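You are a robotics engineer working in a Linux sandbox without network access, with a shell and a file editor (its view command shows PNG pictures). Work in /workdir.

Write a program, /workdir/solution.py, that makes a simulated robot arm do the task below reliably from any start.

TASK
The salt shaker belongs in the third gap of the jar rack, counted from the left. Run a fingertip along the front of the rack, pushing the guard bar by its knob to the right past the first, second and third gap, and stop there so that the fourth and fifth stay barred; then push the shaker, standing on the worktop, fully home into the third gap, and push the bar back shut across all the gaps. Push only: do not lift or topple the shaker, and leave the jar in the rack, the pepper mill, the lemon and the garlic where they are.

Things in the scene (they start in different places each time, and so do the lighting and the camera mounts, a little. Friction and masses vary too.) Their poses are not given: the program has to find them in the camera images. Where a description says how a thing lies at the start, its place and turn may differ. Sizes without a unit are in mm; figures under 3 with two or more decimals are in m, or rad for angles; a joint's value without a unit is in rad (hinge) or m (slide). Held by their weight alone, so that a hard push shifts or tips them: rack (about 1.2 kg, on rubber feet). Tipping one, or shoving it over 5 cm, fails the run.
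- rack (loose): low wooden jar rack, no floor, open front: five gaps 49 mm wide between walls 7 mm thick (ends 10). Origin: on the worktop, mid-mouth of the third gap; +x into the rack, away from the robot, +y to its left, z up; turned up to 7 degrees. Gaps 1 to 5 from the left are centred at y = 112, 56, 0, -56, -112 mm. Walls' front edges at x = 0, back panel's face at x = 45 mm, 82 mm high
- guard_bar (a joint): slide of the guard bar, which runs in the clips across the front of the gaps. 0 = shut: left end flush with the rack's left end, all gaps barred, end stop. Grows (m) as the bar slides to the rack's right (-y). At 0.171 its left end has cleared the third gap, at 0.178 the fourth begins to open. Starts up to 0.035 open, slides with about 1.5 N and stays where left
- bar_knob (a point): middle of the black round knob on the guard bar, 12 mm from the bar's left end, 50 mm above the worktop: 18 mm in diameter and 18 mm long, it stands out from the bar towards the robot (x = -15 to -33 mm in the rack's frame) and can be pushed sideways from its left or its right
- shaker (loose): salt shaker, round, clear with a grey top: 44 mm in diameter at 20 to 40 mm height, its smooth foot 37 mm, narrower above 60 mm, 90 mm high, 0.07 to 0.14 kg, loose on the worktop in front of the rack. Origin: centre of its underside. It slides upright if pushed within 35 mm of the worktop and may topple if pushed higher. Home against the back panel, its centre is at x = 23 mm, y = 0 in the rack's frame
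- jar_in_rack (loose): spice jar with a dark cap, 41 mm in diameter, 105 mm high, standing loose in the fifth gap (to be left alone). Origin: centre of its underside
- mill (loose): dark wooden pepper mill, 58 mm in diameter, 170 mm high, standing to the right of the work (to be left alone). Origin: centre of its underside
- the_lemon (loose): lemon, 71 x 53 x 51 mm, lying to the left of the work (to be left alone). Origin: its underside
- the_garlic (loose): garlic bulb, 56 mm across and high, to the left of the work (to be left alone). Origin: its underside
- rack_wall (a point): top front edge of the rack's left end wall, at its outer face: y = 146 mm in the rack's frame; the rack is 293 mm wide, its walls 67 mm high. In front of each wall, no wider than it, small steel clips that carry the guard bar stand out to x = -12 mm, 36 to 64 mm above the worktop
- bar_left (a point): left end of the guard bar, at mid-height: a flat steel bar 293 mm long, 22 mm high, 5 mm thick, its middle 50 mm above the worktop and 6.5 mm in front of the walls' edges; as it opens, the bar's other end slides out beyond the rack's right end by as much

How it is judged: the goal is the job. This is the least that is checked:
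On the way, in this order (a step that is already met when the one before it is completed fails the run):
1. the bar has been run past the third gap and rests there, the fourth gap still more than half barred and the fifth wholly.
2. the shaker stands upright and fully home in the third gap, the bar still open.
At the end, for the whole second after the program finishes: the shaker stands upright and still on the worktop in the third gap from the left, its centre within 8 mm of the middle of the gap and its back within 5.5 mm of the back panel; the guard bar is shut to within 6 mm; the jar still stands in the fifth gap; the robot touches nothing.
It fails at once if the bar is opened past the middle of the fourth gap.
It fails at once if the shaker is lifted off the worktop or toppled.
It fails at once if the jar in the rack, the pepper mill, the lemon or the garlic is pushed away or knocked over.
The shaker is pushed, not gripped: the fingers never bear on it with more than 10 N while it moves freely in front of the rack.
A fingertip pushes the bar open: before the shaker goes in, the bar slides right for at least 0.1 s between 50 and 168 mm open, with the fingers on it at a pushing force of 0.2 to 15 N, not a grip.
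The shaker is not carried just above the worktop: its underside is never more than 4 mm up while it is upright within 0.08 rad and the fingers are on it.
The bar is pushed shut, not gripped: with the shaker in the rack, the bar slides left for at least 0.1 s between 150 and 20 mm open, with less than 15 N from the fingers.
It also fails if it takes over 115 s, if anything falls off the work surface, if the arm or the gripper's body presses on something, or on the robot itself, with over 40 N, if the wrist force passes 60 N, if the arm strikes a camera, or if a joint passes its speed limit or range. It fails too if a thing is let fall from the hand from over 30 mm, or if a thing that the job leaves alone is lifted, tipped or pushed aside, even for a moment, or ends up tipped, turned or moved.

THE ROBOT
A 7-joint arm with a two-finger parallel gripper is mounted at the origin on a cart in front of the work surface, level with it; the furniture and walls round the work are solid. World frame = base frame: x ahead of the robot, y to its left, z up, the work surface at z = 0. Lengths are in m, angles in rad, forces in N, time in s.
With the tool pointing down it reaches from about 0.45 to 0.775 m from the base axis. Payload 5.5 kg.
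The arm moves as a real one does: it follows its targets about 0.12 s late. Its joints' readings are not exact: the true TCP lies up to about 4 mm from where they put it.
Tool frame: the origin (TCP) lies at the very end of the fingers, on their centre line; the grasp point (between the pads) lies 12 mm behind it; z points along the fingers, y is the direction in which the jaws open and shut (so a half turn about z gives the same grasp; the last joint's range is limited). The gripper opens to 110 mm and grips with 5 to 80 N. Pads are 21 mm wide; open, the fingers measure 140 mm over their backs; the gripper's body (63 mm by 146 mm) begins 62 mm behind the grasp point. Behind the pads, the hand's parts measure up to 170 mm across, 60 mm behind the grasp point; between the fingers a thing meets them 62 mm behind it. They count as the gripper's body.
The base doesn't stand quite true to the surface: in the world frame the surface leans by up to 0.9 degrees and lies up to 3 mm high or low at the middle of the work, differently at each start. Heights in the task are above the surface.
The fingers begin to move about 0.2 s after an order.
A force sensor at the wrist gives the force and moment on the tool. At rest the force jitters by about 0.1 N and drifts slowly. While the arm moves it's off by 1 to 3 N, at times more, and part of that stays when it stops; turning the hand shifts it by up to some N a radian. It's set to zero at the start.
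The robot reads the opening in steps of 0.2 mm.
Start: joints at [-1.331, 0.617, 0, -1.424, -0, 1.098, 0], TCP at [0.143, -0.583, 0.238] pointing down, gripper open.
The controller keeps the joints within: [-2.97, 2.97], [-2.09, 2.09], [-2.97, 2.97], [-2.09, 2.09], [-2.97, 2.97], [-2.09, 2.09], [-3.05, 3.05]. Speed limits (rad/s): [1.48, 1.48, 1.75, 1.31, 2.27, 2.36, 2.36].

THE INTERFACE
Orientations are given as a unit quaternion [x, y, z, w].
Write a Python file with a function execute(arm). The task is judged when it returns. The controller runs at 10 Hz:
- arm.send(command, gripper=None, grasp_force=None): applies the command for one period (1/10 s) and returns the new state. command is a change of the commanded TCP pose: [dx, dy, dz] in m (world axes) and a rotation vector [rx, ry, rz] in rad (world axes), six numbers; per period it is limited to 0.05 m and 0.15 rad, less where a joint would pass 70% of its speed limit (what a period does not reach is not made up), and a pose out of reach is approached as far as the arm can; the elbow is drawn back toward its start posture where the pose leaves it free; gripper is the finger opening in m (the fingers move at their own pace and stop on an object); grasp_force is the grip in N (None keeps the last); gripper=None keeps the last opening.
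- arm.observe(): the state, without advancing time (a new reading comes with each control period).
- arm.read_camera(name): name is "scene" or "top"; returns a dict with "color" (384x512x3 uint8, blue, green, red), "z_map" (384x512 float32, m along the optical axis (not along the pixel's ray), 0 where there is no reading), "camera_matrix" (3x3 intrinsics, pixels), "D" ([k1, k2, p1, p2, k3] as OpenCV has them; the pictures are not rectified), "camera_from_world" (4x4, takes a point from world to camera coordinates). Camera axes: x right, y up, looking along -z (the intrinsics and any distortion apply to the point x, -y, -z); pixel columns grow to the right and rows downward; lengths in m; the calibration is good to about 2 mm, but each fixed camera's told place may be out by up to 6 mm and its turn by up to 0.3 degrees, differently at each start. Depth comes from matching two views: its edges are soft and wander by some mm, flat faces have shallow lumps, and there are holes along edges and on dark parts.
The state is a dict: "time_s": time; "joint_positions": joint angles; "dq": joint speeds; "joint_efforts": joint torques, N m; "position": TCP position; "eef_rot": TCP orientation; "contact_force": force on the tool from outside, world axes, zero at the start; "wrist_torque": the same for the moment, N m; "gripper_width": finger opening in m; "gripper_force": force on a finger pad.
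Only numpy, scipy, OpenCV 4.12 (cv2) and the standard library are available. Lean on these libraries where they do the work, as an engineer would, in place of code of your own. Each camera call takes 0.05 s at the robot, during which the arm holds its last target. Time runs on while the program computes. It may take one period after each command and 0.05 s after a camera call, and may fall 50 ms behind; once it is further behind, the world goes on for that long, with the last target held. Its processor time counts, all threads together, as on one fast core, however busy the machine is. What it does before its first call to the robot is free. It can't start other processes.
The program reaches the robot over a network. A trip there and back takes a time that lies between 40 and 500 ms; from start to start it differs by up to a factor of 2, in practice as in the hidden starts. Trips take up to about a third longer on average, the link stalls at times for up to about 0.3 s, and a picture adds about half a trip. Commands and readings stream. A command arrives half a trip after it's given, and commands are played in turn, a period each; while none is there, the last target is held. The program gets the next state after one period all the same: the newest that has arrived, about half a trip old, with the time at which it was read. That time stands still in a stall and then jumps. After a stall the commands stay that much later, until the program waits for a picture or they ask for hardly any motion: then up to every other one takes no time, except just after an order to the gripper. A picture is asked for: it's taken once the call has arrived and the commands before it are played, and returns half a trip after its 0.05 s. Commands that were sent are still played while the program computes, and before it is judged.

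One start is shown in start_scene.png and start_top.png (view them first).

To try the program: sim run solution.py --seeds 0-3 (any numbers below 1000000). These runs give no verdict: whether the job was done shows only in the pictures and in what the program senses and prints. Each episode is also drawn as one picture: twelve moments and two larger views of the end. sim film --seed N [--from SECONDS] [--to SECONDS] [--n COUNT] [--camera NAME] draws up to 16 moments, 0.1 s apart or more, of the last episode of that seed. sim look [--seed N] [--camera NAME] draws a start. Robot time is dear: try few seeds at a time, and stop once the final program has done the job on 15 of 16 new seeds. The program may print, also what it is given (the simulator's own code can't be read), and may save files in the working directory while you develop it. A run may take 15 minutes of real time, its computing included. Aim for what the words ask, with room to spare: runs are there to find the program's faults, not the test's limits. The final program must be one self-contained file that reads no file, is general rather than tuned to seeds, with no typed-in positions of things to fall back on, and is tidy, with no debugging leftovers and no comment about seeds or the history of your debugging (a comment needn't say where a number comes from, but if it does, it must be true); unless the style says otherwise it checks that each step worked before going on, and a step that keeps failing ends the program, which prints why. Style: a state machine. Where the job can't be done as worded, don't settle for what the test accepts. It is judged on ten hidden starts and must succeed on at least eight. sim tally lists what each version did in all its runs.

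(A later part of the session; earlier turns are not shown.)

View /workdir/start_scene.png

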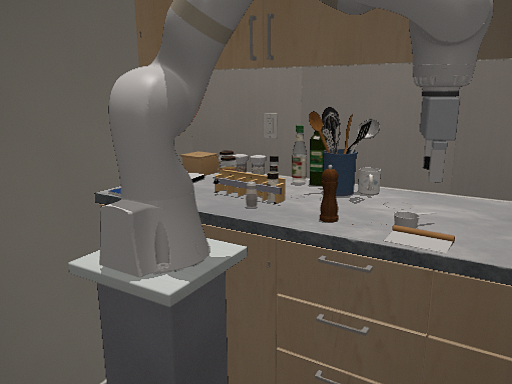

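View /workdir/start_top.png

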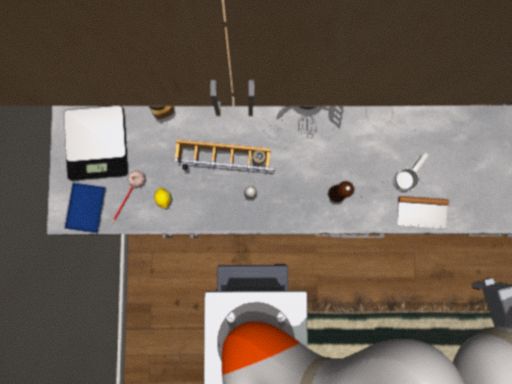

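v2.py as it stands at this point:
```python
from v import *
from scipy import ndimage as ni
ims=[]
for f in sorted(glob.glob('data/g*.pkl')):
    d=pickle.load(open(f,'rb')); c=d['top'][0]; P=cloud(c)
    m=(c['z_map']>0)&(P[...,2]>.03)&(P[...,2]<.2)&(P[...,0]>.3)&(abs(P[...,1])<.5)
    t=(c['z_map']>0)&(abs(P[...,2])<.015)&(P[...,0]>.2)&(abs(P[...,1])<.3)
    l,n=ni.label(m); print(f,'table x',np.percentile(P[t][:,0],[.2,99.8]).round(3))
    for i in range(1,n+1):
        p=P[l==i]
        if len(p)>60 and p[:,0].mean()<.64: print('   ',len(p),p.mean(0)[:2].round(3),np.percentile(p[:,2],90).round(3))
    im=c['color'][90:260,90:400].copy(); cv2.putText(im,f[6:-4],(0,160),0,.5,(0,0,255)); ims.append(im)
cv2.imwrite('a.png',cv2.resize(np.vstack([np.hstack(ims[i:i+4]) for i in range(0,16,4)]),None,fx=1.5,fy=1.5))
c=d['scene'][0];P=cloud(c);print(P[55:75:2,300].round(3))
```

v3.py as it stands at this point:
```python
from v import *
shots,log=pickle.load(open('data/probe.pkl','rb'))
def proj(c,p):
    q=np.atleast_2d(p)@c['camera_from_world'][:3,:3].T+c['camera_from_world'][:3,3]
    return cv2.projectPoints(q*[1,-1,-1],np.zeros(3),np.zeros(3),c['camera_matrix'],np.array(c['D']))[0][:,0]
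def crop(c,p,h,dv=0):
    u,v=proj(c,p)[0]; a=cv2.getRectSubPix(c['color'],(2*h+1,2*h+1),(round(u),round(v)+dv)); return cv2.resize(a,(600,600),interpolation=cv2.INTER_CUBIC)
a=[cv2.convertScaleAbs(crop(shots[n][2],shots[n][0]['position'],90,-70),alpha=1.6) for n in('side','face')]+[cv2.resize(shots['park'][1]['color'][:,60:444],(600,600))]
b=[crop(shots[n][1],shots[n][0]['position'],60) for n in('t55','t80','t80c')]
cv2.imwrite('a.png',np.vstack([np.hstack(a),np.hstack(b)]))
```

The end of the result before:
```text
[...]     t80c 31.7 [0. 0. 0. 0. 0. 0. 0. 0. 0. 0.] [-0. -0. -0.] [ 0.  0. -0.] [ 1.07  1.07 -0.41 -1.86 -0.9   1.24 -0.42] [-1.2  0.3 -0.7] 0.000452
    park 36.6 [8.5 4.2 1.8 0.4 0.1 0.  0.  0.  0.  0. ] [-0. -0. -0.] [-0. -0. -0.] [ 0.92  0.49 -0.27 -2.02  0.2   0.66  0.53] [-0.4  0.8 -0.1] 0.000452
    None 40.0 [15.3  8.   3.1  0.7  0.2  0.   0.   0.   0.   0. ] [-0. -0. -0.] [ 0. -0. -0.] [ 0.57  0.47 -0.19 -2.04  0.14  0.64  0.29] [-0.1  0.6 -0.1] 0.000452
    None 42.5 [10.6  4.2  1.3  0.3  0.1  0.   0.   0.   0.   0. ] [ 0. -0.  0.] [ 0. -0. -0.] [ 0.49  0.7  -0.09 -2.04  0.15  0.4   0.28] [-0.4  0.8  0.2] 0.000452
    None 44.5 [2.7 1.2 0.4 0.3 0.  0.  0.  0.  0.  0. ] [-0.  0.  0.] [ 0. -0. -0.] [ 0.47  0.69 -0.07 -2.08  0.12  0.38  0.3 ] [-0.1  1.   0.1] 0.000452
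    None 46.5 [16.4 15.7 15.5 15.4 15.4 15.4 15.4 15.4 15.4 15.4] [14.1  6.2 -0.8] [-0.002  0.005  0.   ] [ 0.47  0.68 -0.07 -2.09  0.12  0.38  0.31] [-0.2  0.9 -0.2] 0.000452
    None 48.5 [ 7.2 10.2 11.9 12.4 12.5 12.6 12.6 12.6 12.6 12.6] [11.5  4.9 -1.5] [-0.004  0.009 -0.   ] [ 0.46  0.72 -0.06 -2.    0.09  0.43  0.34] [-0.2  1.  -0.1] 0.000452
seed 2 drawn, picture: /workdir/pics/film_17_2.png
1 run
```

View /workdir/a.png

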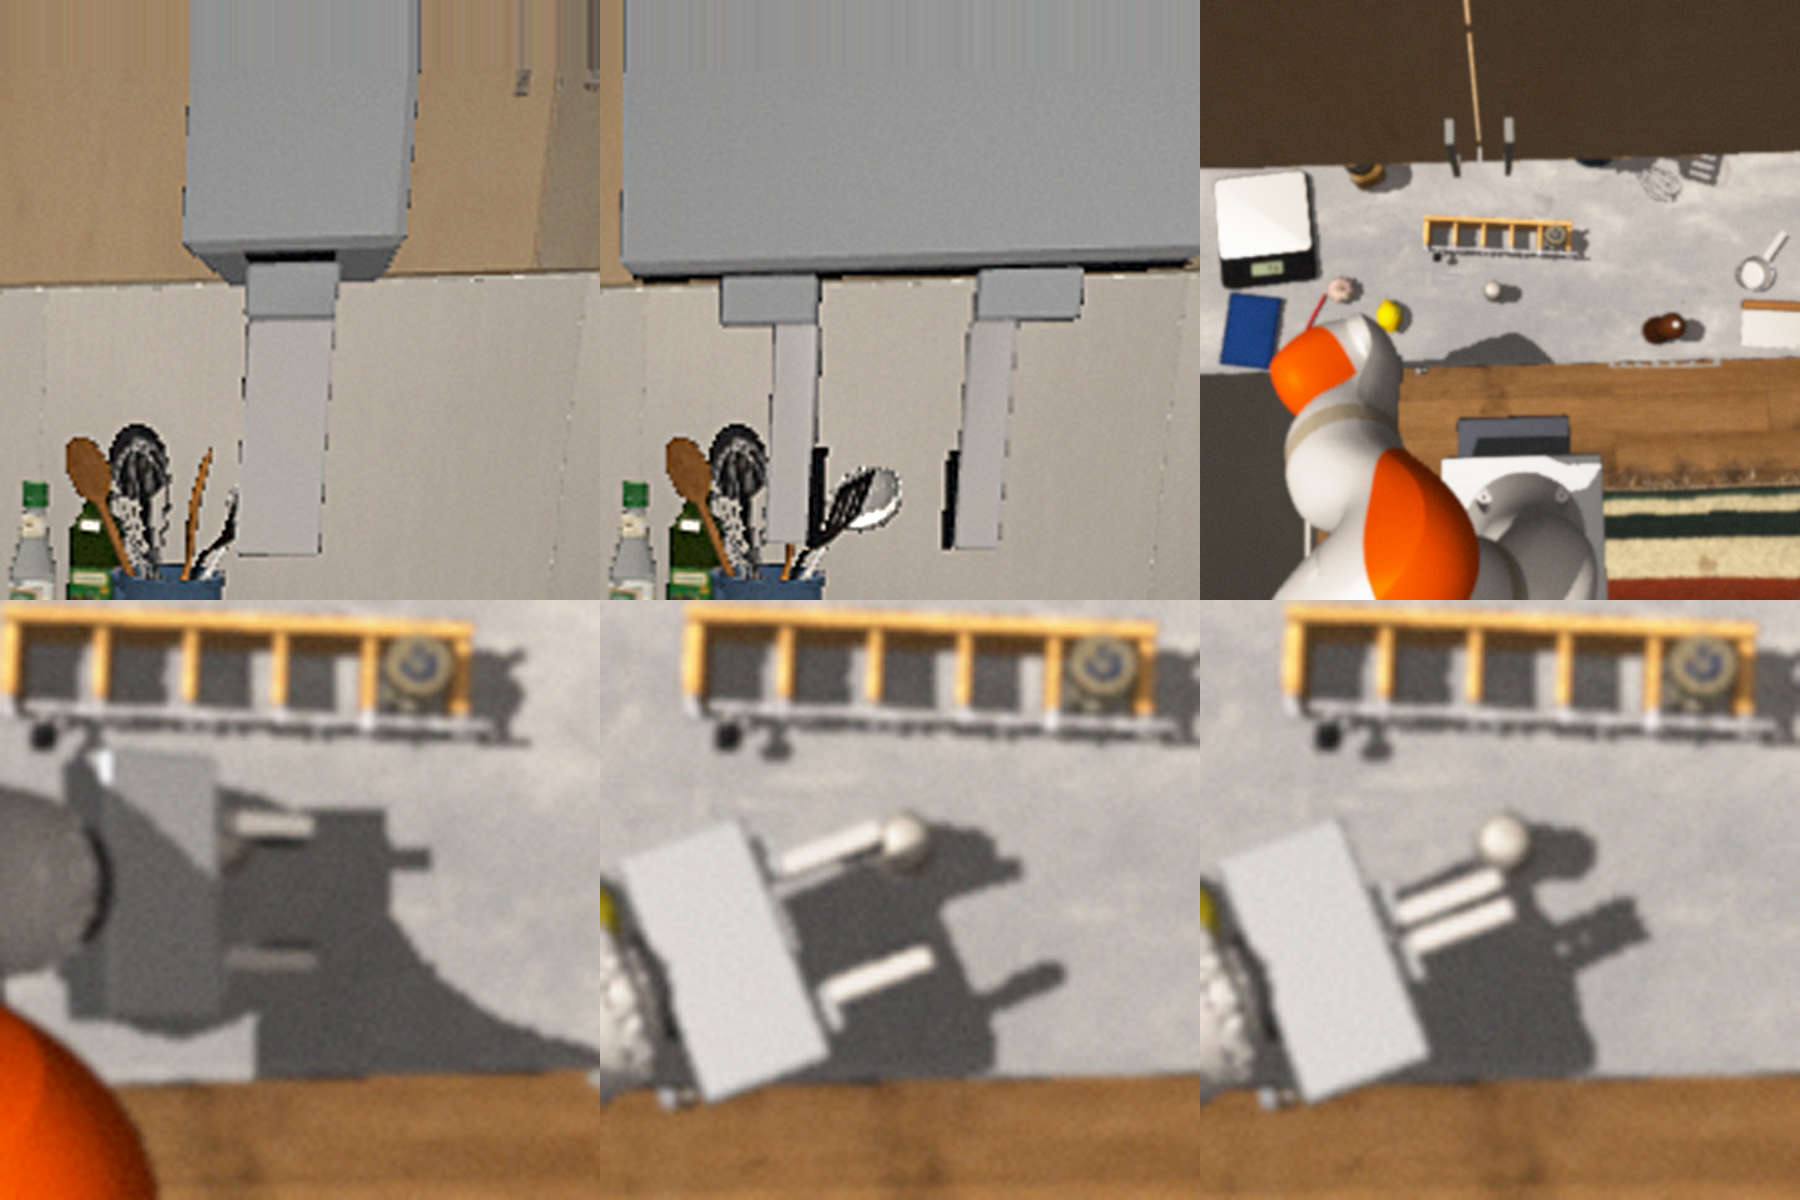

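```bash
cd /workdir; cat > v4.py <<'E'
from v3 import *
from scipy.spatial.transform import Rotation as R
np.set_printoptions(suppress=True,linewidth=200)
for n,k in(('side',2),('face',2),('t80',1),('t80c',1)):
    s=shots[n][0];c=shots[n][k]; r=R.from_quat(s['eef_rot'])
    P=r.inv().apply(cloud(c)[c['z_map']>0]-s['position'])*1e3
    cam=r.inv().apply(np.linalg.inv(c['camera_from_world'])[:3,3]-s['position'])
    P=P[(abs(P[:,0])<60)&(abs(P[:,1])<100)]
    print(n,cam)
    for z in range(-180,0,10):
        q=P[(P[:,2]>z)&(P[:,2]<z+10)]
        if len(q)>5: print(z,np.percentile(q[:,0],[2,50,98]).round(1),np.percentile(q[:,1],[1,50,99]).round(1))
# ortho views
out=[]
for n,k,x in(('t80c',1,25),('t80',1,10.5)):
    s=shots[n][0];c=shots[n][k]; r=R.from_quat(s['eef_rot']); sg=np.sign(r.apply([1,0,0])[2])
    Y,Z=np.meshgrid(np.arange(-100,100,.25),np.arange(-180,20,.25))
    uv=proj(c,r.apply(np.c_[np.full(Y.size,x*sg),Y.ravel(),Z.ravel()]/1e3)+s['position']).reshape(800,800,2).astype(np.float32)
    out.append(cv2.remap(c['color'],uv,None,cv2.INTER_CUBIC))
cv2.imwrite('a.png',np.hstack(out))
c=shots['park'][2];P=cloud(c);m=(c['z_map']>0)&(P[...,2]>.45)&(P[...,2]<.7)&(P[...,0]>.55)&(P[...,0]<.6)&(abs(P[...,1])<.2);print('handles',np.percentile(P[m],[1,50,99],axis=0))
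print(np.array([np.r_[s['time_s'],s['position'],s['contact_force']] for s in log[-110:-30:2]]).round(3))
E
python3 v4.py
```

View /workdir/a.png

```text
side [-0.00567078 -0.42317633 -0.04456008]
-120 [-20.3  19.6  30.9] [-78.5 -76.3 -31.2]
-110 [-18.    4.7  27.7] [-78.6 -76.6 -43.8]
-100 [-17.9   4.2  27.9] [-78.7 -76.7 -47.9]
-90 [-17.8   3.8  27.5] [-78.4 -76.4 -52.7]
-80 [-17.2   2.5  27.3] [-78.1 -75.5  36.1]
-70 [-3.9  5.9 16. ] [-52.8 -50.   -4.5]
-60 [-3.7  5.1 14.5] [-51.  -36.1 -23.2]
-50 [-3.1  5.6 16.4] [-37.5 -35.4  18.2]
-40 [-4.   5.  15.6] [-37.4 -35.   -0.1]
-30 [-4.4  5.  14.3] [-37.  -35.1  44. ]
-20 [-4.   5.3 15.9] [-37.  -35.    3.5]
-10 [-4.5  5.4 17.5] [-37.3 -35.1  15.3]
face [-0.42316934  0.0056739  -0.04452612]
-130 [-29.8 -28.1  -8.4] [-80.2 -57.7 -18.1]
-120 [-30.  -28.2 -26. ] [-74.4 -11.6  64.2]
-110 [-30.2 -28.3 -26. ] [-74.1   2.2  65.5]
-100 [-30.  -28.2 -24.7] [-74.2   2.1  66.5]
-90 [-29.7 -28.  -25.9] [-73.9   2.   65. ]
-80 [-29.6 -27.2   8.3] [-73.5   1.5  65.2]
-70 [-16.3 -14.4   8.6] [-53.8  19.1  41.3]
-60 [-16.2 -13.7  18.7] [-47.7  15.6  39.8]
-50 [-16.6 -14.2  18.9] [-38.5  16.   26.9]
-40 [-15.9 -13.9  26.9] [-37.9  16.5  26. ]
-30 [-16.3 -13.7  27. ] [-38.3  15.5  26.2]
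-20 [-16.1 -14.   16.2] [-34.6  13.4  24.5]
-10 [-16.1 -14.2  23.8] [-35.3 -23.4  24.4]
t80 [ 1.22837074  0.1150353  -0.22934654]
-180 [ 8.9 44.1 51. ] [-40.6   4.   43.9]
-170 [-2.9 38.6 48.3] [-42.5   1.1  39.5]
-160 [ 5.4 32.8 40.9] [-32.4   1.4  27.6]
-150 [-18.3  28.2  36.5] [-68.1  -0.4  44.1]
-140 [ 3.1 26.4 32.6] [-69.4  -3.1  64.1]
-130 [18.3 26.5 31.6] [-68.    0.2  64.7]
-120 [ 7.7 25.9 30.8] [-72.2   0.6  68. ]
-110 [ 4.1 25.7 31.6] [-75.1  -0.8  70. ]
-100 [ 5.  26.2 32.9] [-79.2  -0.1  69. ]
-90 [10.  26.1 31.2] [-75.5  -4.7  68.3]
-80 [-14.3  19.3  28.5] [-70.9  -3.8  62. ]
-70 [-52.    4.4  16.6] [-62.4   2.6  53.5]
-60 [-35.8   0.1   6.1] [-53.9  -6.6  42.3]
-50 [-19.4  -3.2  -0.6] [-46.2  30.3  33.8]
-40 [-24.7  -5.3   3.7] [-42.7  30.7  35. ]
-30 [-43.7  -1.3   8. ] [-49.4 -38.1  37. ]
-20 [-36.6   1.6  10.9] [-47.9 -37.6  37.7]
-10 [-30.5   0.3   8.7] [-50.8 -38.7  37.1]
t80c [ 1.22836649  0.11504846 -0.22938729]
-180 [-21.   45.1  51.5] [-53.5   1.2  43.2]
-170 [ 8.2 39.4 50.7] [-42.9   0.3  34.5]
-160 [ 0.8 31.7 40.7] [-31.7   1.5  27.6]
-150 [-40.5  24.6  33.5] [-69.1   1.3  54.9]
-140 [-0.4 26.  32.2] [-72.9  -2.6  65.9]
-130 [18.9 27.  31.8] [-70.6  -1.2  65.9]
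-120 [13.8 26.7 33.5] [-70.1   1.5  67.4]
-110 [ 4.2 26.5 33. ] [-75.1   0.   68.8]
-100 [-2.9 27.3 34.2] [-79.7  -1.5  69.2]
-90 [-0.5 26.6 32.6] [-78.2  -1.7  66.6]
-80 [-10.6  17.7  28.8] [-75.9   0.8  65.1]
-70 [-46.1   5.4  18.1] [-81.2  -5.7  21.8]
-60 [-34.3  -4.7   3.4] [-26.9 -13.    9.3]
-50 [-28.3  -1.6   1.9] [-18.8 -13.2   3.1]
-40 [-5.1 -1.6  1.7] [-17.3  -0.7   3.8]
-30 [-35.1   0.9   8.8] [-18.5  -6.3   6.8]
-20 [-29.3   9.4  16. ] [-19.1  -2.1   8.5]
-10 [-19.6   7.   15.2] [-18.1  -2.5   8.8]
handles [[0.58383989 0.010269   0.48685168]
 [0.59352194 0.07834686 0.55626031]
 [0.59977577 0.10159422 0.63423955]]
[[37.583  0.33   0.28   0.13  -0.216  0.897 -0.059]
 [37.592  0.33   0.28   0.13  -0.262  0.789 -0.064]
 [37.983  0.331  0.279  0.13  -0.852  1.839  0.687]
 [38.175  0.335  0.272  0.13  -0.11   1.937 -0.375]
 [38.358  0.342  0.258  0.13   0.013  1.786  0.905]
 [38.583  0.355  0.235  0.13  -0.057  1.384  0.363]
 [38.783  0.367  0.212  0.13  -0.164  0.858 -1.307]
 [38.975  0.378  0.192  0.13   0.183 -0.259 -0.615]
 [39.183  0.386  0.177  0.13  -0.15   0.701 -0.015]
 [39.383  0.39   0.171  0.13   0.033  0.371  0.244]
 [39.575  0.39   0.17   0.13  -0.258  0.618 -0.11 ]
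 [39.775  0.39   0.17   0.13  -0.073  0.683 -0.069]
 [39.983  0.39   0.17   0.13  -0.056  0.622 -0.128]
 [40.183  0.39   0.17   0.13  -0.323  0.461 -0.105]
 [40.383  0.39   0.17   0.129 -0.076  0.84   0.306]
 [40.583  0.39   0.17   0.123 -0.017  0.627 -1.27 ]
 [40.783  0.39   0.17   0.112  0.761  1.238  0.596]
 [40.967  0.39   0.17   0.095  0.024  0.863 -0.11 ]
 [41.158  0.39   0.17   0.076 -0.402  1.479 -0.228]
 [41.383  0.39   0.17   0.054 -0.511  0.733 -0.38 ]
 [41.558  0.39   0.17   0.041 -0.167 -0.49   0.015]
 [41.783  0.39   0.17   0.031 -0.439  0.866 -0.57 ]
 [41.983  0.39   0.17   0.03  -0.395  0.803 -0.026]
 [42.183  0.39   0.17   0.03  -0.239  0.926  0.038]
 [42.375  0.39   0.17   0.03  -0.27   0.88  -0.032]
 [42.583  0.39   0.17   0.03  -0.094  0.717  0.152]
 [42.783  0.39   0.17   0.03  -0.209  0.77  -0.018]
 [42.975  0.39   0.17   0.03  -0.014  0.757  0.063]
 [43.158  0.388  0.169  0.03  -0.221  0.584  0.566]
 [43.375  0.384  0.167  0.03   0.342  1.017 -0.28 ]
 [43.575  0.38   0.166  0.03  -0.296  0.59   0.231]
 [43.783  0.378  0.165  0.03  -0.041  0.867  0.056]
 [43.983  0.378  0.165  0.03  -0.122  0.875  0.11 ]
 [44.183  0.378  0.165  0.03  -0.137  0.743 -0.07 ]
 [44.383  0.378  0.165  0.03  -0.001  0.847 -0.12 ]
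 [44.55   0.378  0.165  0.03  -0.068  0.92   0.074]
 [44.767  0.378  0.165  0.03   0.031  0.927 -0.082]
 [44.983  0.377  0.165  0.03   0.053  0.449 -0.657]
 [45.183  0.376  0.164  0.03  -0.108  0.748  0.096]
 [45.375  0.376  0.164  0.03  -0.119  0.858 -0.289]]
```

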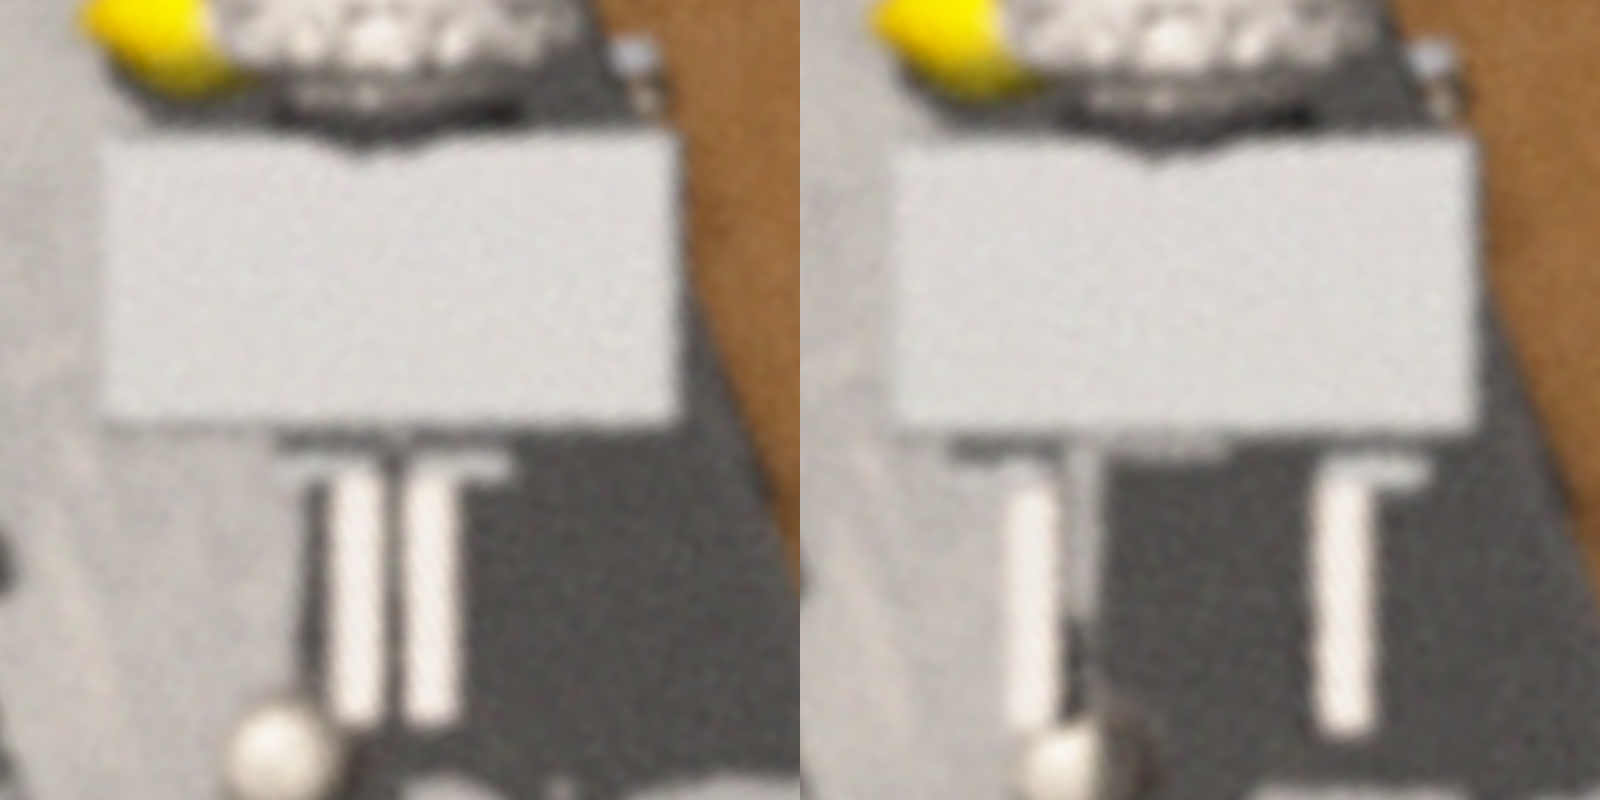

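```bash
cd /workdir; cat > part1.py <<'E'
"""Push the salt shaker into the third gap of the jar rack, opening and shutting the guard bar.

The job is a state machine (class Job). After each push the arm moves out of the top camera's
view, and a new picture decides what comes next. The camera is tied to the arm by showing it the
hand, and that tie is refined from where the pushed things come to rest.

Lengths are in m, angles in rad, forces in N. Positions are in the rack's frame (x into the rack,
y to its left, z up from the worktop) unless they are said to be in the world's.
"""
from enum import Enum, auto

import cv2
import numpy as np
from scipy import ndimage, optimize
from scipy.spatial.transform import Rotation, Slerp

MM = 1e-3

# Rack, bar and shaker
RACK_HALF_WIDTH = 146.5 * MM
WALLS = [(side * y * MM, width * MM)  # centre and thickness
         for side in (-1, 1) for y, width in ((28, 7), (84, 7), (141.5, 10))]
WALL_HEIGHT = 67 * MM
PANEL_X = (45 * MM, 54 * MM)
PANEL_HEIGHT = 82 * MM
KNOB_X, KNOB_Y_SHUT, KNOB_Z, KNOB_RADIUS = 24 * -MM, 134.5 * MM, 50 * MM, 9 * MM
SHAKER_RADIUS = 22 * MM
SHAKER_HOME = np.array([23 * MM, 0.0])
CAP_RADIUS, CAP_Z = 15.5 * MM, 85 * MM

# Hand
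FINGER_HALF_WIDTH = 10.5 * MM
FINGER_THICKNESS = 15 * MM
PAD_THICKNESS = 3 * MM
BODY_FACE = 25 * MM  # from the centre line to the body's broad face
BODY_HALF_SIZE = np.array([31.5, 73]) * MM
BODY_SPAN = (74 * MM, 146.5 * MM)  # behind the fingertips


class StepFailed(Exception):
    """The job cannot go on; the message says why."""


class Frame:
    """A position and an orientation in the world."""

    def __init__(self, origin, rotation):
        self.origin = np.array(origin, float)
        self.rotation = rotation

    def to_world(self, points):
        return self.rotation.apply(points) + self.origin

    def to_local(self, points):
        return self.rotation.apply(points - self.origin, inverse=True)

    def moved(self, x, y, turn=0.0):
        return Frame(self.to_world([x, y, 0]), self.rotation * yaw(turn))


def yaw(angle):
    return Rotation.from_euler("z", angle)


def direction(angle):
    return np.array([np.cos(angle), np.sin(angle)])


def bearing(vector):
    return np.arctan2(vector[1], vector[0])


# ---------------------------------------------------------------------------------------------
# Seeing

class View:
    """Pictures of one camera, averaged and rectified, with their depth as world points."""

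    def __init__(self, shots):
        matrix, extrinsics = shots[0]["camera_matrix"], shots[0]["camera_from_world"]
        rows, columns = shots[0]["z_map"].shape
        maps = cv2.initUndistortRectifyMap(matrix, np.asarray(shots[0]["D"]), None, matrix,
                                           (columns, rows), cv2.CV_32FC1)
        colour = np.mean([shot["color"] for shot in shots], axis=0, dtype=np.float32)
        self.colour = cv2.remap(colour, *maps, cv2.INTER_CUBIC)
        self.splines = [ndimage.spline_filter(channel) for channel in cv2.split(self.colour)]
        self.projection = matrix @ np.diag([1, -1, -1]) @ extrinsics[:3]

        depths = np.array([shot["z_map"] for shot in shots])
        depth = depths.sum(0) / np.maximum((depths > 0).sum(0), 1)
        depth = cv2.remap(depth, *maps, cv2.INTER_NEAREST)
        v, u = np.nonzero(depth)
        rays = np.c_[u, v, np.ones_like(u)] * depth[v, u, None]
        points = (rays - self.projection[:, 3]) @ np.linalg.inv(self.projection[:, :3]).T
        in_reach = (points[:, 0] > 0.25) & (np.hypot(points[:, 0], points[:, 1]) < 0.775)
        self.points = points[in_reach]

    def pixels(self, points):
        image = points @ self.projection[:, :3].T + self.projection[:, 3]
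        return image[..., :2] / image[..., 2:]

    def colour_at(self, points):
        where = self.pixels(points).T[::-1]
        return np.stack([ndimage.map_coordinates(spline, where, prefilter=False)
                         for spline in self.splines], axis=-1)

    def plan(self, frame, xs, ys, z):
        """The picture laid on a level of the frame; rows run along xs, columns along ys."""
        grid = np.stack(np.meshgrid(xs, ys, [z], indexing="ij"), axis=-1).reshape(-1, 3)
        where = self.pixels(frame.to_world(grid)).reshape(len(xs), len(ys), 2)
        return cv2.remap(self.colour, where.astype(np.float32), None, cv2.INTER_LINEAR)


def edge(start, end, z):
    """Pairs of points straddling a straight edge on level z; shape (n, 2, 3)."""
    start, end = np.array([*start, z]), np.array([*end, z])
    length = np.linalg.norm(end - start)
    across = np.cross((end - start) / length, [0, 0, 1.5 * MM])
    line = np.linspace(start, end, int(length / (3 * MM)) + 2)
    return np.stack([line - across, line + across], axis=1)


def fit_outline(view, frame, edges, search, may_turn=False):
    """The frame, moved in its own plane so that the edges lie on steps of colour."""
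    outline = np.concatenate(edges).reshape(-1, 3)

    def moved(shift):  # one unit is 1 mm, or the turn that moves a point 0.1 m away by 1 mm
        return frame.moved(*(shift * np.array([MM, MM, 0.01])[:len(shift)]))

    def cost(shift):
        sides = view.colour_at(moved(shift).to_world(outline)).reshape(-1, 2, 3)
        return -np.sqrt(np.linalg.norm(sides[:, 0] - sides[:, 1], axis=1) + 10).mean()

    steps = np.arange(-search / MM, search / MM + 1, 2)
    start = min((np.array([x, y] + [0] * may_turn) for x in steps for y in steps), key=cost)
    simplex = np.vstack([start, start + np.eye(len(start))])
    return moved(optimize.minimize(cost, start, method="Nelder-Mead", options={
        "initial_simplex": simplex, "xatol": 0.05, "fatol": 0.01}).x)


def find_worktop(view):
    """A frame on the worktop's plane, under the robot's base."""
    points = view.points[(abs(view.points[:, 2]) < 0.025) & (abs(view.points[:, 1]) < 0.35)][::7]
    design = np.c_[points[:, :2], np.ones(len(points))]
    slope_x, slope_y, height = optimize.least_squares(
        lambda plane: design @ plane - points[:, 2], np.zeros(3), loss="cauchy", f_scale=4 * MM).x
    return Frame([0, 0, height], Rotation.from_rotvec([slope_y, -slope_x, 0]))


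def find_rack(view, worktop):
    """The rack's frame, from its comb of wood-coloured walls."""
    cell = 2 * MM
    xs, ys = np.arange(0.35, 0.78, cell), np.arange(-0.4, 0.4, cell)
    x, y = np.meshgrid(np.arange(-0.01, 0.07, cell), np.arange(-0.16, 0.16, cell), indexing="ij")
    comb = (x > PANEL_X[0]) & (x < PANEL_X[1]) & (abs(y) < RACK_HALF_WIDTH)
    for centre, width in WALLS:
        comb |= (x > 0) & (x < PANEL_X[1]) & (abs(y - centre) < width / 2)

    matches = []
    for turn in np.radians(np.arange(-9, 9.1, 1.5)):
        frame = worktop.moved(0, 0, turn)
        blue, _, red = cv2.split(view.plan(frame, xs, ys, (WALL_HEIGHT + PANEL_HEIGHT) / 2))
        scores = cv2.matchTemplate(red - blue, comb.astype(np.float32), cv2.TM_CCOEFF_NORMED)
        _, score, _, (column, row) = cv2.minMaxLoc(scores)
        matches.append((score, frame.moved(xs[row] - x[0, 0], ys[column] - y[0, 0])))
    score, rack = max(matches, key=lambda match: match[0])
    if score < 0.5:
        raise StepFailed("the rack is not to be seen")
    return refine_rack(view, rack)


def refine_rack(view, rack):
    edges = [edge((x, -0.14), (x, 0.14), PANEL_HEIGHT) for x in PANEL_X]
    for centre, width in WALLS:
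        for y in (centre - width / 2, centre + width / 2):
            edges.append(edge((4 * MM, y), (38 * MM, y), WALL_HEIGHT))
    return fit_outline(view, rack, edges, search=4 * MM, may_turn=True)


def find_bar(view, rack):
    """How far the bar is open, from the black knob."""
    ys = KNOB_Y_SHUT - np.arange(-0.015, 0.23, MM)
    strip = view.plan(rack, KNOB_X + np.arange(-5, 6) * MM, ys, KNOB_Z)
    brightness = ndimage.uniform_filter1d(strip.mean(axis=(0, 2)), 11)
    if brightness.min() > 0.7 * np.median(brightness):
        raise StepFailed("the bar's knob is not to be seen")
    r, half = KNOB_RADIUS, 5 * MM
    edges = [edge((-half, r), (half, r), KNOB_Z), edge((-half, -r), (half, -r), KNOB_Z),
             edge((-r, -half), (-r, half), KNOB_Z)]
    knob = fit_outline(view, rack.moved(KNOB_X, ys[brightness.argmin()]), edges, search=0)
    return KNOB_Y_SHUT - rack.to_local(knob.origin)[1]


def find_shaker(view, rack):
    """The shaker's centre (x, y): the thing of its height before the rack or in the third gap."""
    points = rack.to_local(view.points)
    x, y, z = points.T
    before_rack = (x > -0.2) & (x < -0.02) & (abs(y) < 0.25)
    in_gap = (x >= -0.02) & (x < 0.037) & (abs(y) < 0.02)
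    tall = points[(before_rack | in_gap) & (z > 0.07) & (z < 0.2)]
    cells = tuple(((tall[:, :2] + 0.25) / (5 * MM)).astype(int).T)
    occupied = np.zeros((101, 101), bool)
    occupied[cells] = True
    labels, count = ndimage.label(occupied)
    things = [tall[labels[cells] == label] for label in range(1, count + 1)]
    caps = [thing for thing in things
            if 25 < len(thing) < 250 and 0.076 < np.percentile(thing[:, 2], 90) < 0.105]
    if not caps:
        raise StepFailed("no upright shaker is to be seen")
    centre = max(caps, key=len)[:, :2].mean(0)
    rim = CAP_RADIUS * direction(np.linspace(0, 2 * np.pi, 25)).T
    edges = [edge(a, b, CAP_Z) for a, b in zip(rim, rim[1:])]
    cap = fit_outline(view, rack.moved(*centre), edges, search=6 * MM)
    return rack.to_local(cap.origin)[:2]


def find_hand(view, hand, opening):
    """Where the hand, lying level with its x axis up, is seen less where the arm puts it."""
    frame = Frame(hand.origin, hand.rotation * Rotation.from_euler("y", np.pi / 2))
    front, back = BODY_SPAN  # in this frame x runs from the fingertips to the wrist, z is up
    half = BODY_HALF_SIZE[1]
    x, y, z = frame.to_local(view.points).T
    face = z[(x > front + 0.015) & (x < back - 0.015) & (abs(y) < half - 0.02)
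             & (abs(z - BODY_FACE) < 0.025)]
    if len(face) < 200:
        raise StepFailed("the hand is not to be seen")
    frame = Frame(frame.to_world([0, 0, np.median(face) - BODY_FACE]), frame.rotation)

    edges = [edge((front, -half), (front, half), BODY_FACE)]
    for side in (-1, 1):
        inner, outer = side * (opening / 2 + np.array([PAD_THICKNESS, FINGER_THICKNESS]))
        edges += [edge((front, side * half), (back, side * half), BODY_FACE),
                  edge((back, side * 0.035), (back, side * half), BODY_FACE),
                  edge((0, inner), (0, outer), FINGER_HALF_WIDTH),
                  edge((0, inner), (0.055, inner), FINGER_HALF_WIDTH),
                  edge((0, outer), (0.055, outer), FINGER_HALF_WIDTH)]
    return fit_outline(view, frame, edges, search=18 * MM).origin - hand.origin
E
cat > t1.py <<'E'
from part1 import *
import pickle,glob,time
ims=[]
def pic(v,fr,cx,cy,hx,hy,z,s=4):
    return np.clip(v.plan(fr,cx-np.arange(-hx,hx,1/s)*MM,cy-np.arange(-hy,hy,1/s)*MM,z),0,255).astype(np.uint8)
prof=[];kn=[];wl=[]
for f in sorted(glob.glob('data/g*.pkl')):
    d=pickle.load(open(f,'rb')); t=time.process_time()
    v=View(d['top'][:2]); w=find_worktop(v); r=find_rack(v,w); q=find_bar(v,r); s=find_shaker(v,r); t=time.process_time()-t
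    o=[]
    for k in range(2):
        v1=View(d['top'][k:k+1]); r1=refine_rack(v1,r); o.append(np.r_[r1.origin[:2],find_bar(v1,r1),find_shaker(v1,r1)])
    print(f,r.origin.round(3),r.rotation.as_rotvec(degrees=True).round(1),round(q*1e3,1),(s*1e3).round(1),round(t,2),((o[0]-o[1])*1e3).round(1))
    a=pic(v,r,*s,30,30,CAP_Z); cv2.circle(a,(120,120),62,(0,0,255)); b=pic(v,r,KNOB_X,KNOB_Y_SHUT-q,30,30,KNOB_Z); kn.append(b.copy());cv2.rectangle(b,(84,84),(156,156),(0,0,255))
    ims.append(np.hstack([a,b])); prof.append(pic(v,r,.02,0,50,160,PANEL_HEIGHT,3)); wl.append(pic(v,r,.02,0,50,160,WALL_HEIGHT,3))
A=np.vstack([np.hstack(ims[i:i+4]) for i in range(0,16,4)])
p=np.mean(prof,0).astype(np.uint8); w=np.mean(wl,0).astype(np.uint8)
print('panel',[(round(70-i/3),*p[i,465:495].mean(0).round()[[0,2]]) for i in range(30,100,3)])
print('wall',[(round(70-i/3),*w[i,393:399].mean(0).round()[[0,2]]) for i in range(190,235,3)])
for x in PANEL_X: p[int(round((70-x/MM)*3)),::4]=(255,0,0)
w[210,::4]=(255,0,0)
for c,wd in WALLS:
    for y in(c-wd/2,c+wd/2): w[::4,int(round((160-y/MM)*3))]=(255,0,0)
cv2.imwrite('a.png',np.vstack([A,np.hstack([p,w])]))
shots,log=pickle.load(open('data/probe.pkl','rb'))
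for n in('t55','t80','t80c'):
    s,c,_=shots[n]; t=time.process_time();print(find_hand(View([c]),Frame(s['position'],Rotation.from_quat(s['eef_rot'])),s['gripper_width'])*1e3,time.process_time()-t)
E
OMP_NUM_THREADS=1 python3 t1.py | sed 's/np.float64//g'
```

View /workdir/a.png

```text
data/g19319.pkl [ 0.497 -0.02   0.009] [ 0.1  0.5 -1.5] 26.7 [-83.  -87.7] 0.12 [ 0.   0.  -0.5  0.4  0. ]
data/g22763.pkl [0.541 0.085 0.004] [-0.3 -0.8  4. ] 10.2 [ -84.4 -117.4] 0.1 [-0.1 -0.  -0.2 -0.2  0.2]
data/g23549.pkl [0.53  0.006 0.002] [ 0.8 -0.7 -3.6] 1.1 [-81.6  -6.6] 0.11 [ 0.  -0.   0.   0.  -0.1]
data/g33481.pkl [0.511 0.01  0.004] [0.5 0.6 1.7] 27.0 [-92.7  50.8] 0.11 [ 0.  -0.1  0.5 -0.3 -0. ]
data/g37650.pkl [ 0.507 -0.065 -0.   ] [-0.3 -0.1 -6.5] 13.6 [-77.   30.8] 0.12 [ 0.   0.  -0.2 -0.  -0.2]
data/g43274.pkl [ 0.525 -0.011  0.006] [-0.   0.3  4. ] 2.1 [-93.6  -3.8] 0.12 [ 0.  -0.1  0.1  0.1 -0. ]
data/g44424.pkl [ 0.518  0.103 -0.002] [0.1 0.9 6.2] 33.6 [ -85.5 -111.6] 0.12 [ 0.  -0.  -0.1  0.4 -0.4]
data/g46154.pkl [ 0.52  -0.033 -0.   ] [ 0.1 -0.8  5.3] 34.1 [-90.1  42. ] 0.12 [ 0.   0.  -0.1  0.1 -0. ]
data/g46957.pkl [ 0.499 -0.027  0.003] [ 0.7 -0.  -3.1] 23.6 [-93.6 118.6] 0.12 [ 0.  -0.   0.4  0.1  0.1]
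data/g47182.pkl [ 0.537  0.075 -0.003] [-0.1  0.6 -1.5] 30.1 [-95.8 -51.1] 0.11 [-0.   0.1 -0.2  0.2  0.1]
data/g51412.pkl [0.519 0.082 0.001] [ 0.8 -0.1 -3.1] 29.4 [-93.  -56.9] 0.11 [ 0.   0.  -0.2 -0.1  0.1]
data/g51669.pkl [ 0.501 -0.011  0.   ] [ 0.6 -0.  -6.8] 21.6 [-86.1 103.6] 0.11 [ 0.  -0.1 -0.5  0.1  0.5]
data/g52007.pkl [ 0.55   0.048 -0.003] [-0.4  0.4 -5.9] 18.0 [-84.9  21.3] 0.11 [ 0.1  0.  -0.1  0.4  4.3]
data/g55207.pkl [0.571 0.039 0.002] [ 0.8 -0.2 -4.1] 16.1 [-89.2   3.7] 0.11 [0.  0.1 0.1 0.1 0.1]
data/g56952.pkl [0.511 0.02  0.003] [-0.4 -0.4 -1.2] 21.2 [ -87.9 -111.9] 0.11 [-0.1 -0.  -0.1  0.2  0.2]
data/g57879.pkl [ 0.531 -0.042  0.001] [ 0.2  0.3 -3.9] 29.7 [-94.9  58.1] 0.11 [-0.  -0.1 -0.2 -0.  -0. ]
panel [(60, (177.0), (193.0)), (59, (175.0), (193.0)), (58, (171.0), (194.0)), (57, (166.0), (196.0)), (56, (160.0), (201.0)), (55, (154.0), (207.0)), (54, (146.0), (214.0)), (53, (139.0), (221.0)), (52, (132.0), (227.0)), (51, (126.0), (232.0)), (50, (120.0), (233.0)), (49, (113.0), (231.0)), (48, (106.0), (226.0)), (47, (97.0), (215.0)), (46, (87.0), (199.0)), (45, (77.0), (178.0)), (44, (67.0), (156.0)), (43, (59.0), (135.0)), (42, (52.0), (116.0)), (41, (46.0), (102.0)), (40, (44.0), (93.0)), (39, (43.0), (90.0)), (38, (44.0), (90.0)), (37, (48.0), (92.0))]
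wall [(7, (116.0), (224.0)), (6, (116.0), (222.0)), (5, (119.0), (218.0)), (4, (122.0), (214.0)), (3, (128.0), (210.0)), (2, (136.0), (205.0)), (1, (146.0), (200.0)), (0, (156.0), (197.0)), (-1, (168.0), (196.0)), (-2, (180.0), (198.0)), (-3, (189.0), (200.0)), (-4, (197.0), (204.0)), (-5, (203.0), (208.0)), (-6, (206.0), (209.0)), (-7, (203.0), (206.0))]
[2.49339087 2.20746125 4.3815954 ] 0.08605075899999992
[2.74949861 0.94627853 1.39360298] 0.08395024699999976
[2.6540689  0.82287493 2.24610702] 0.08370436800000025
```

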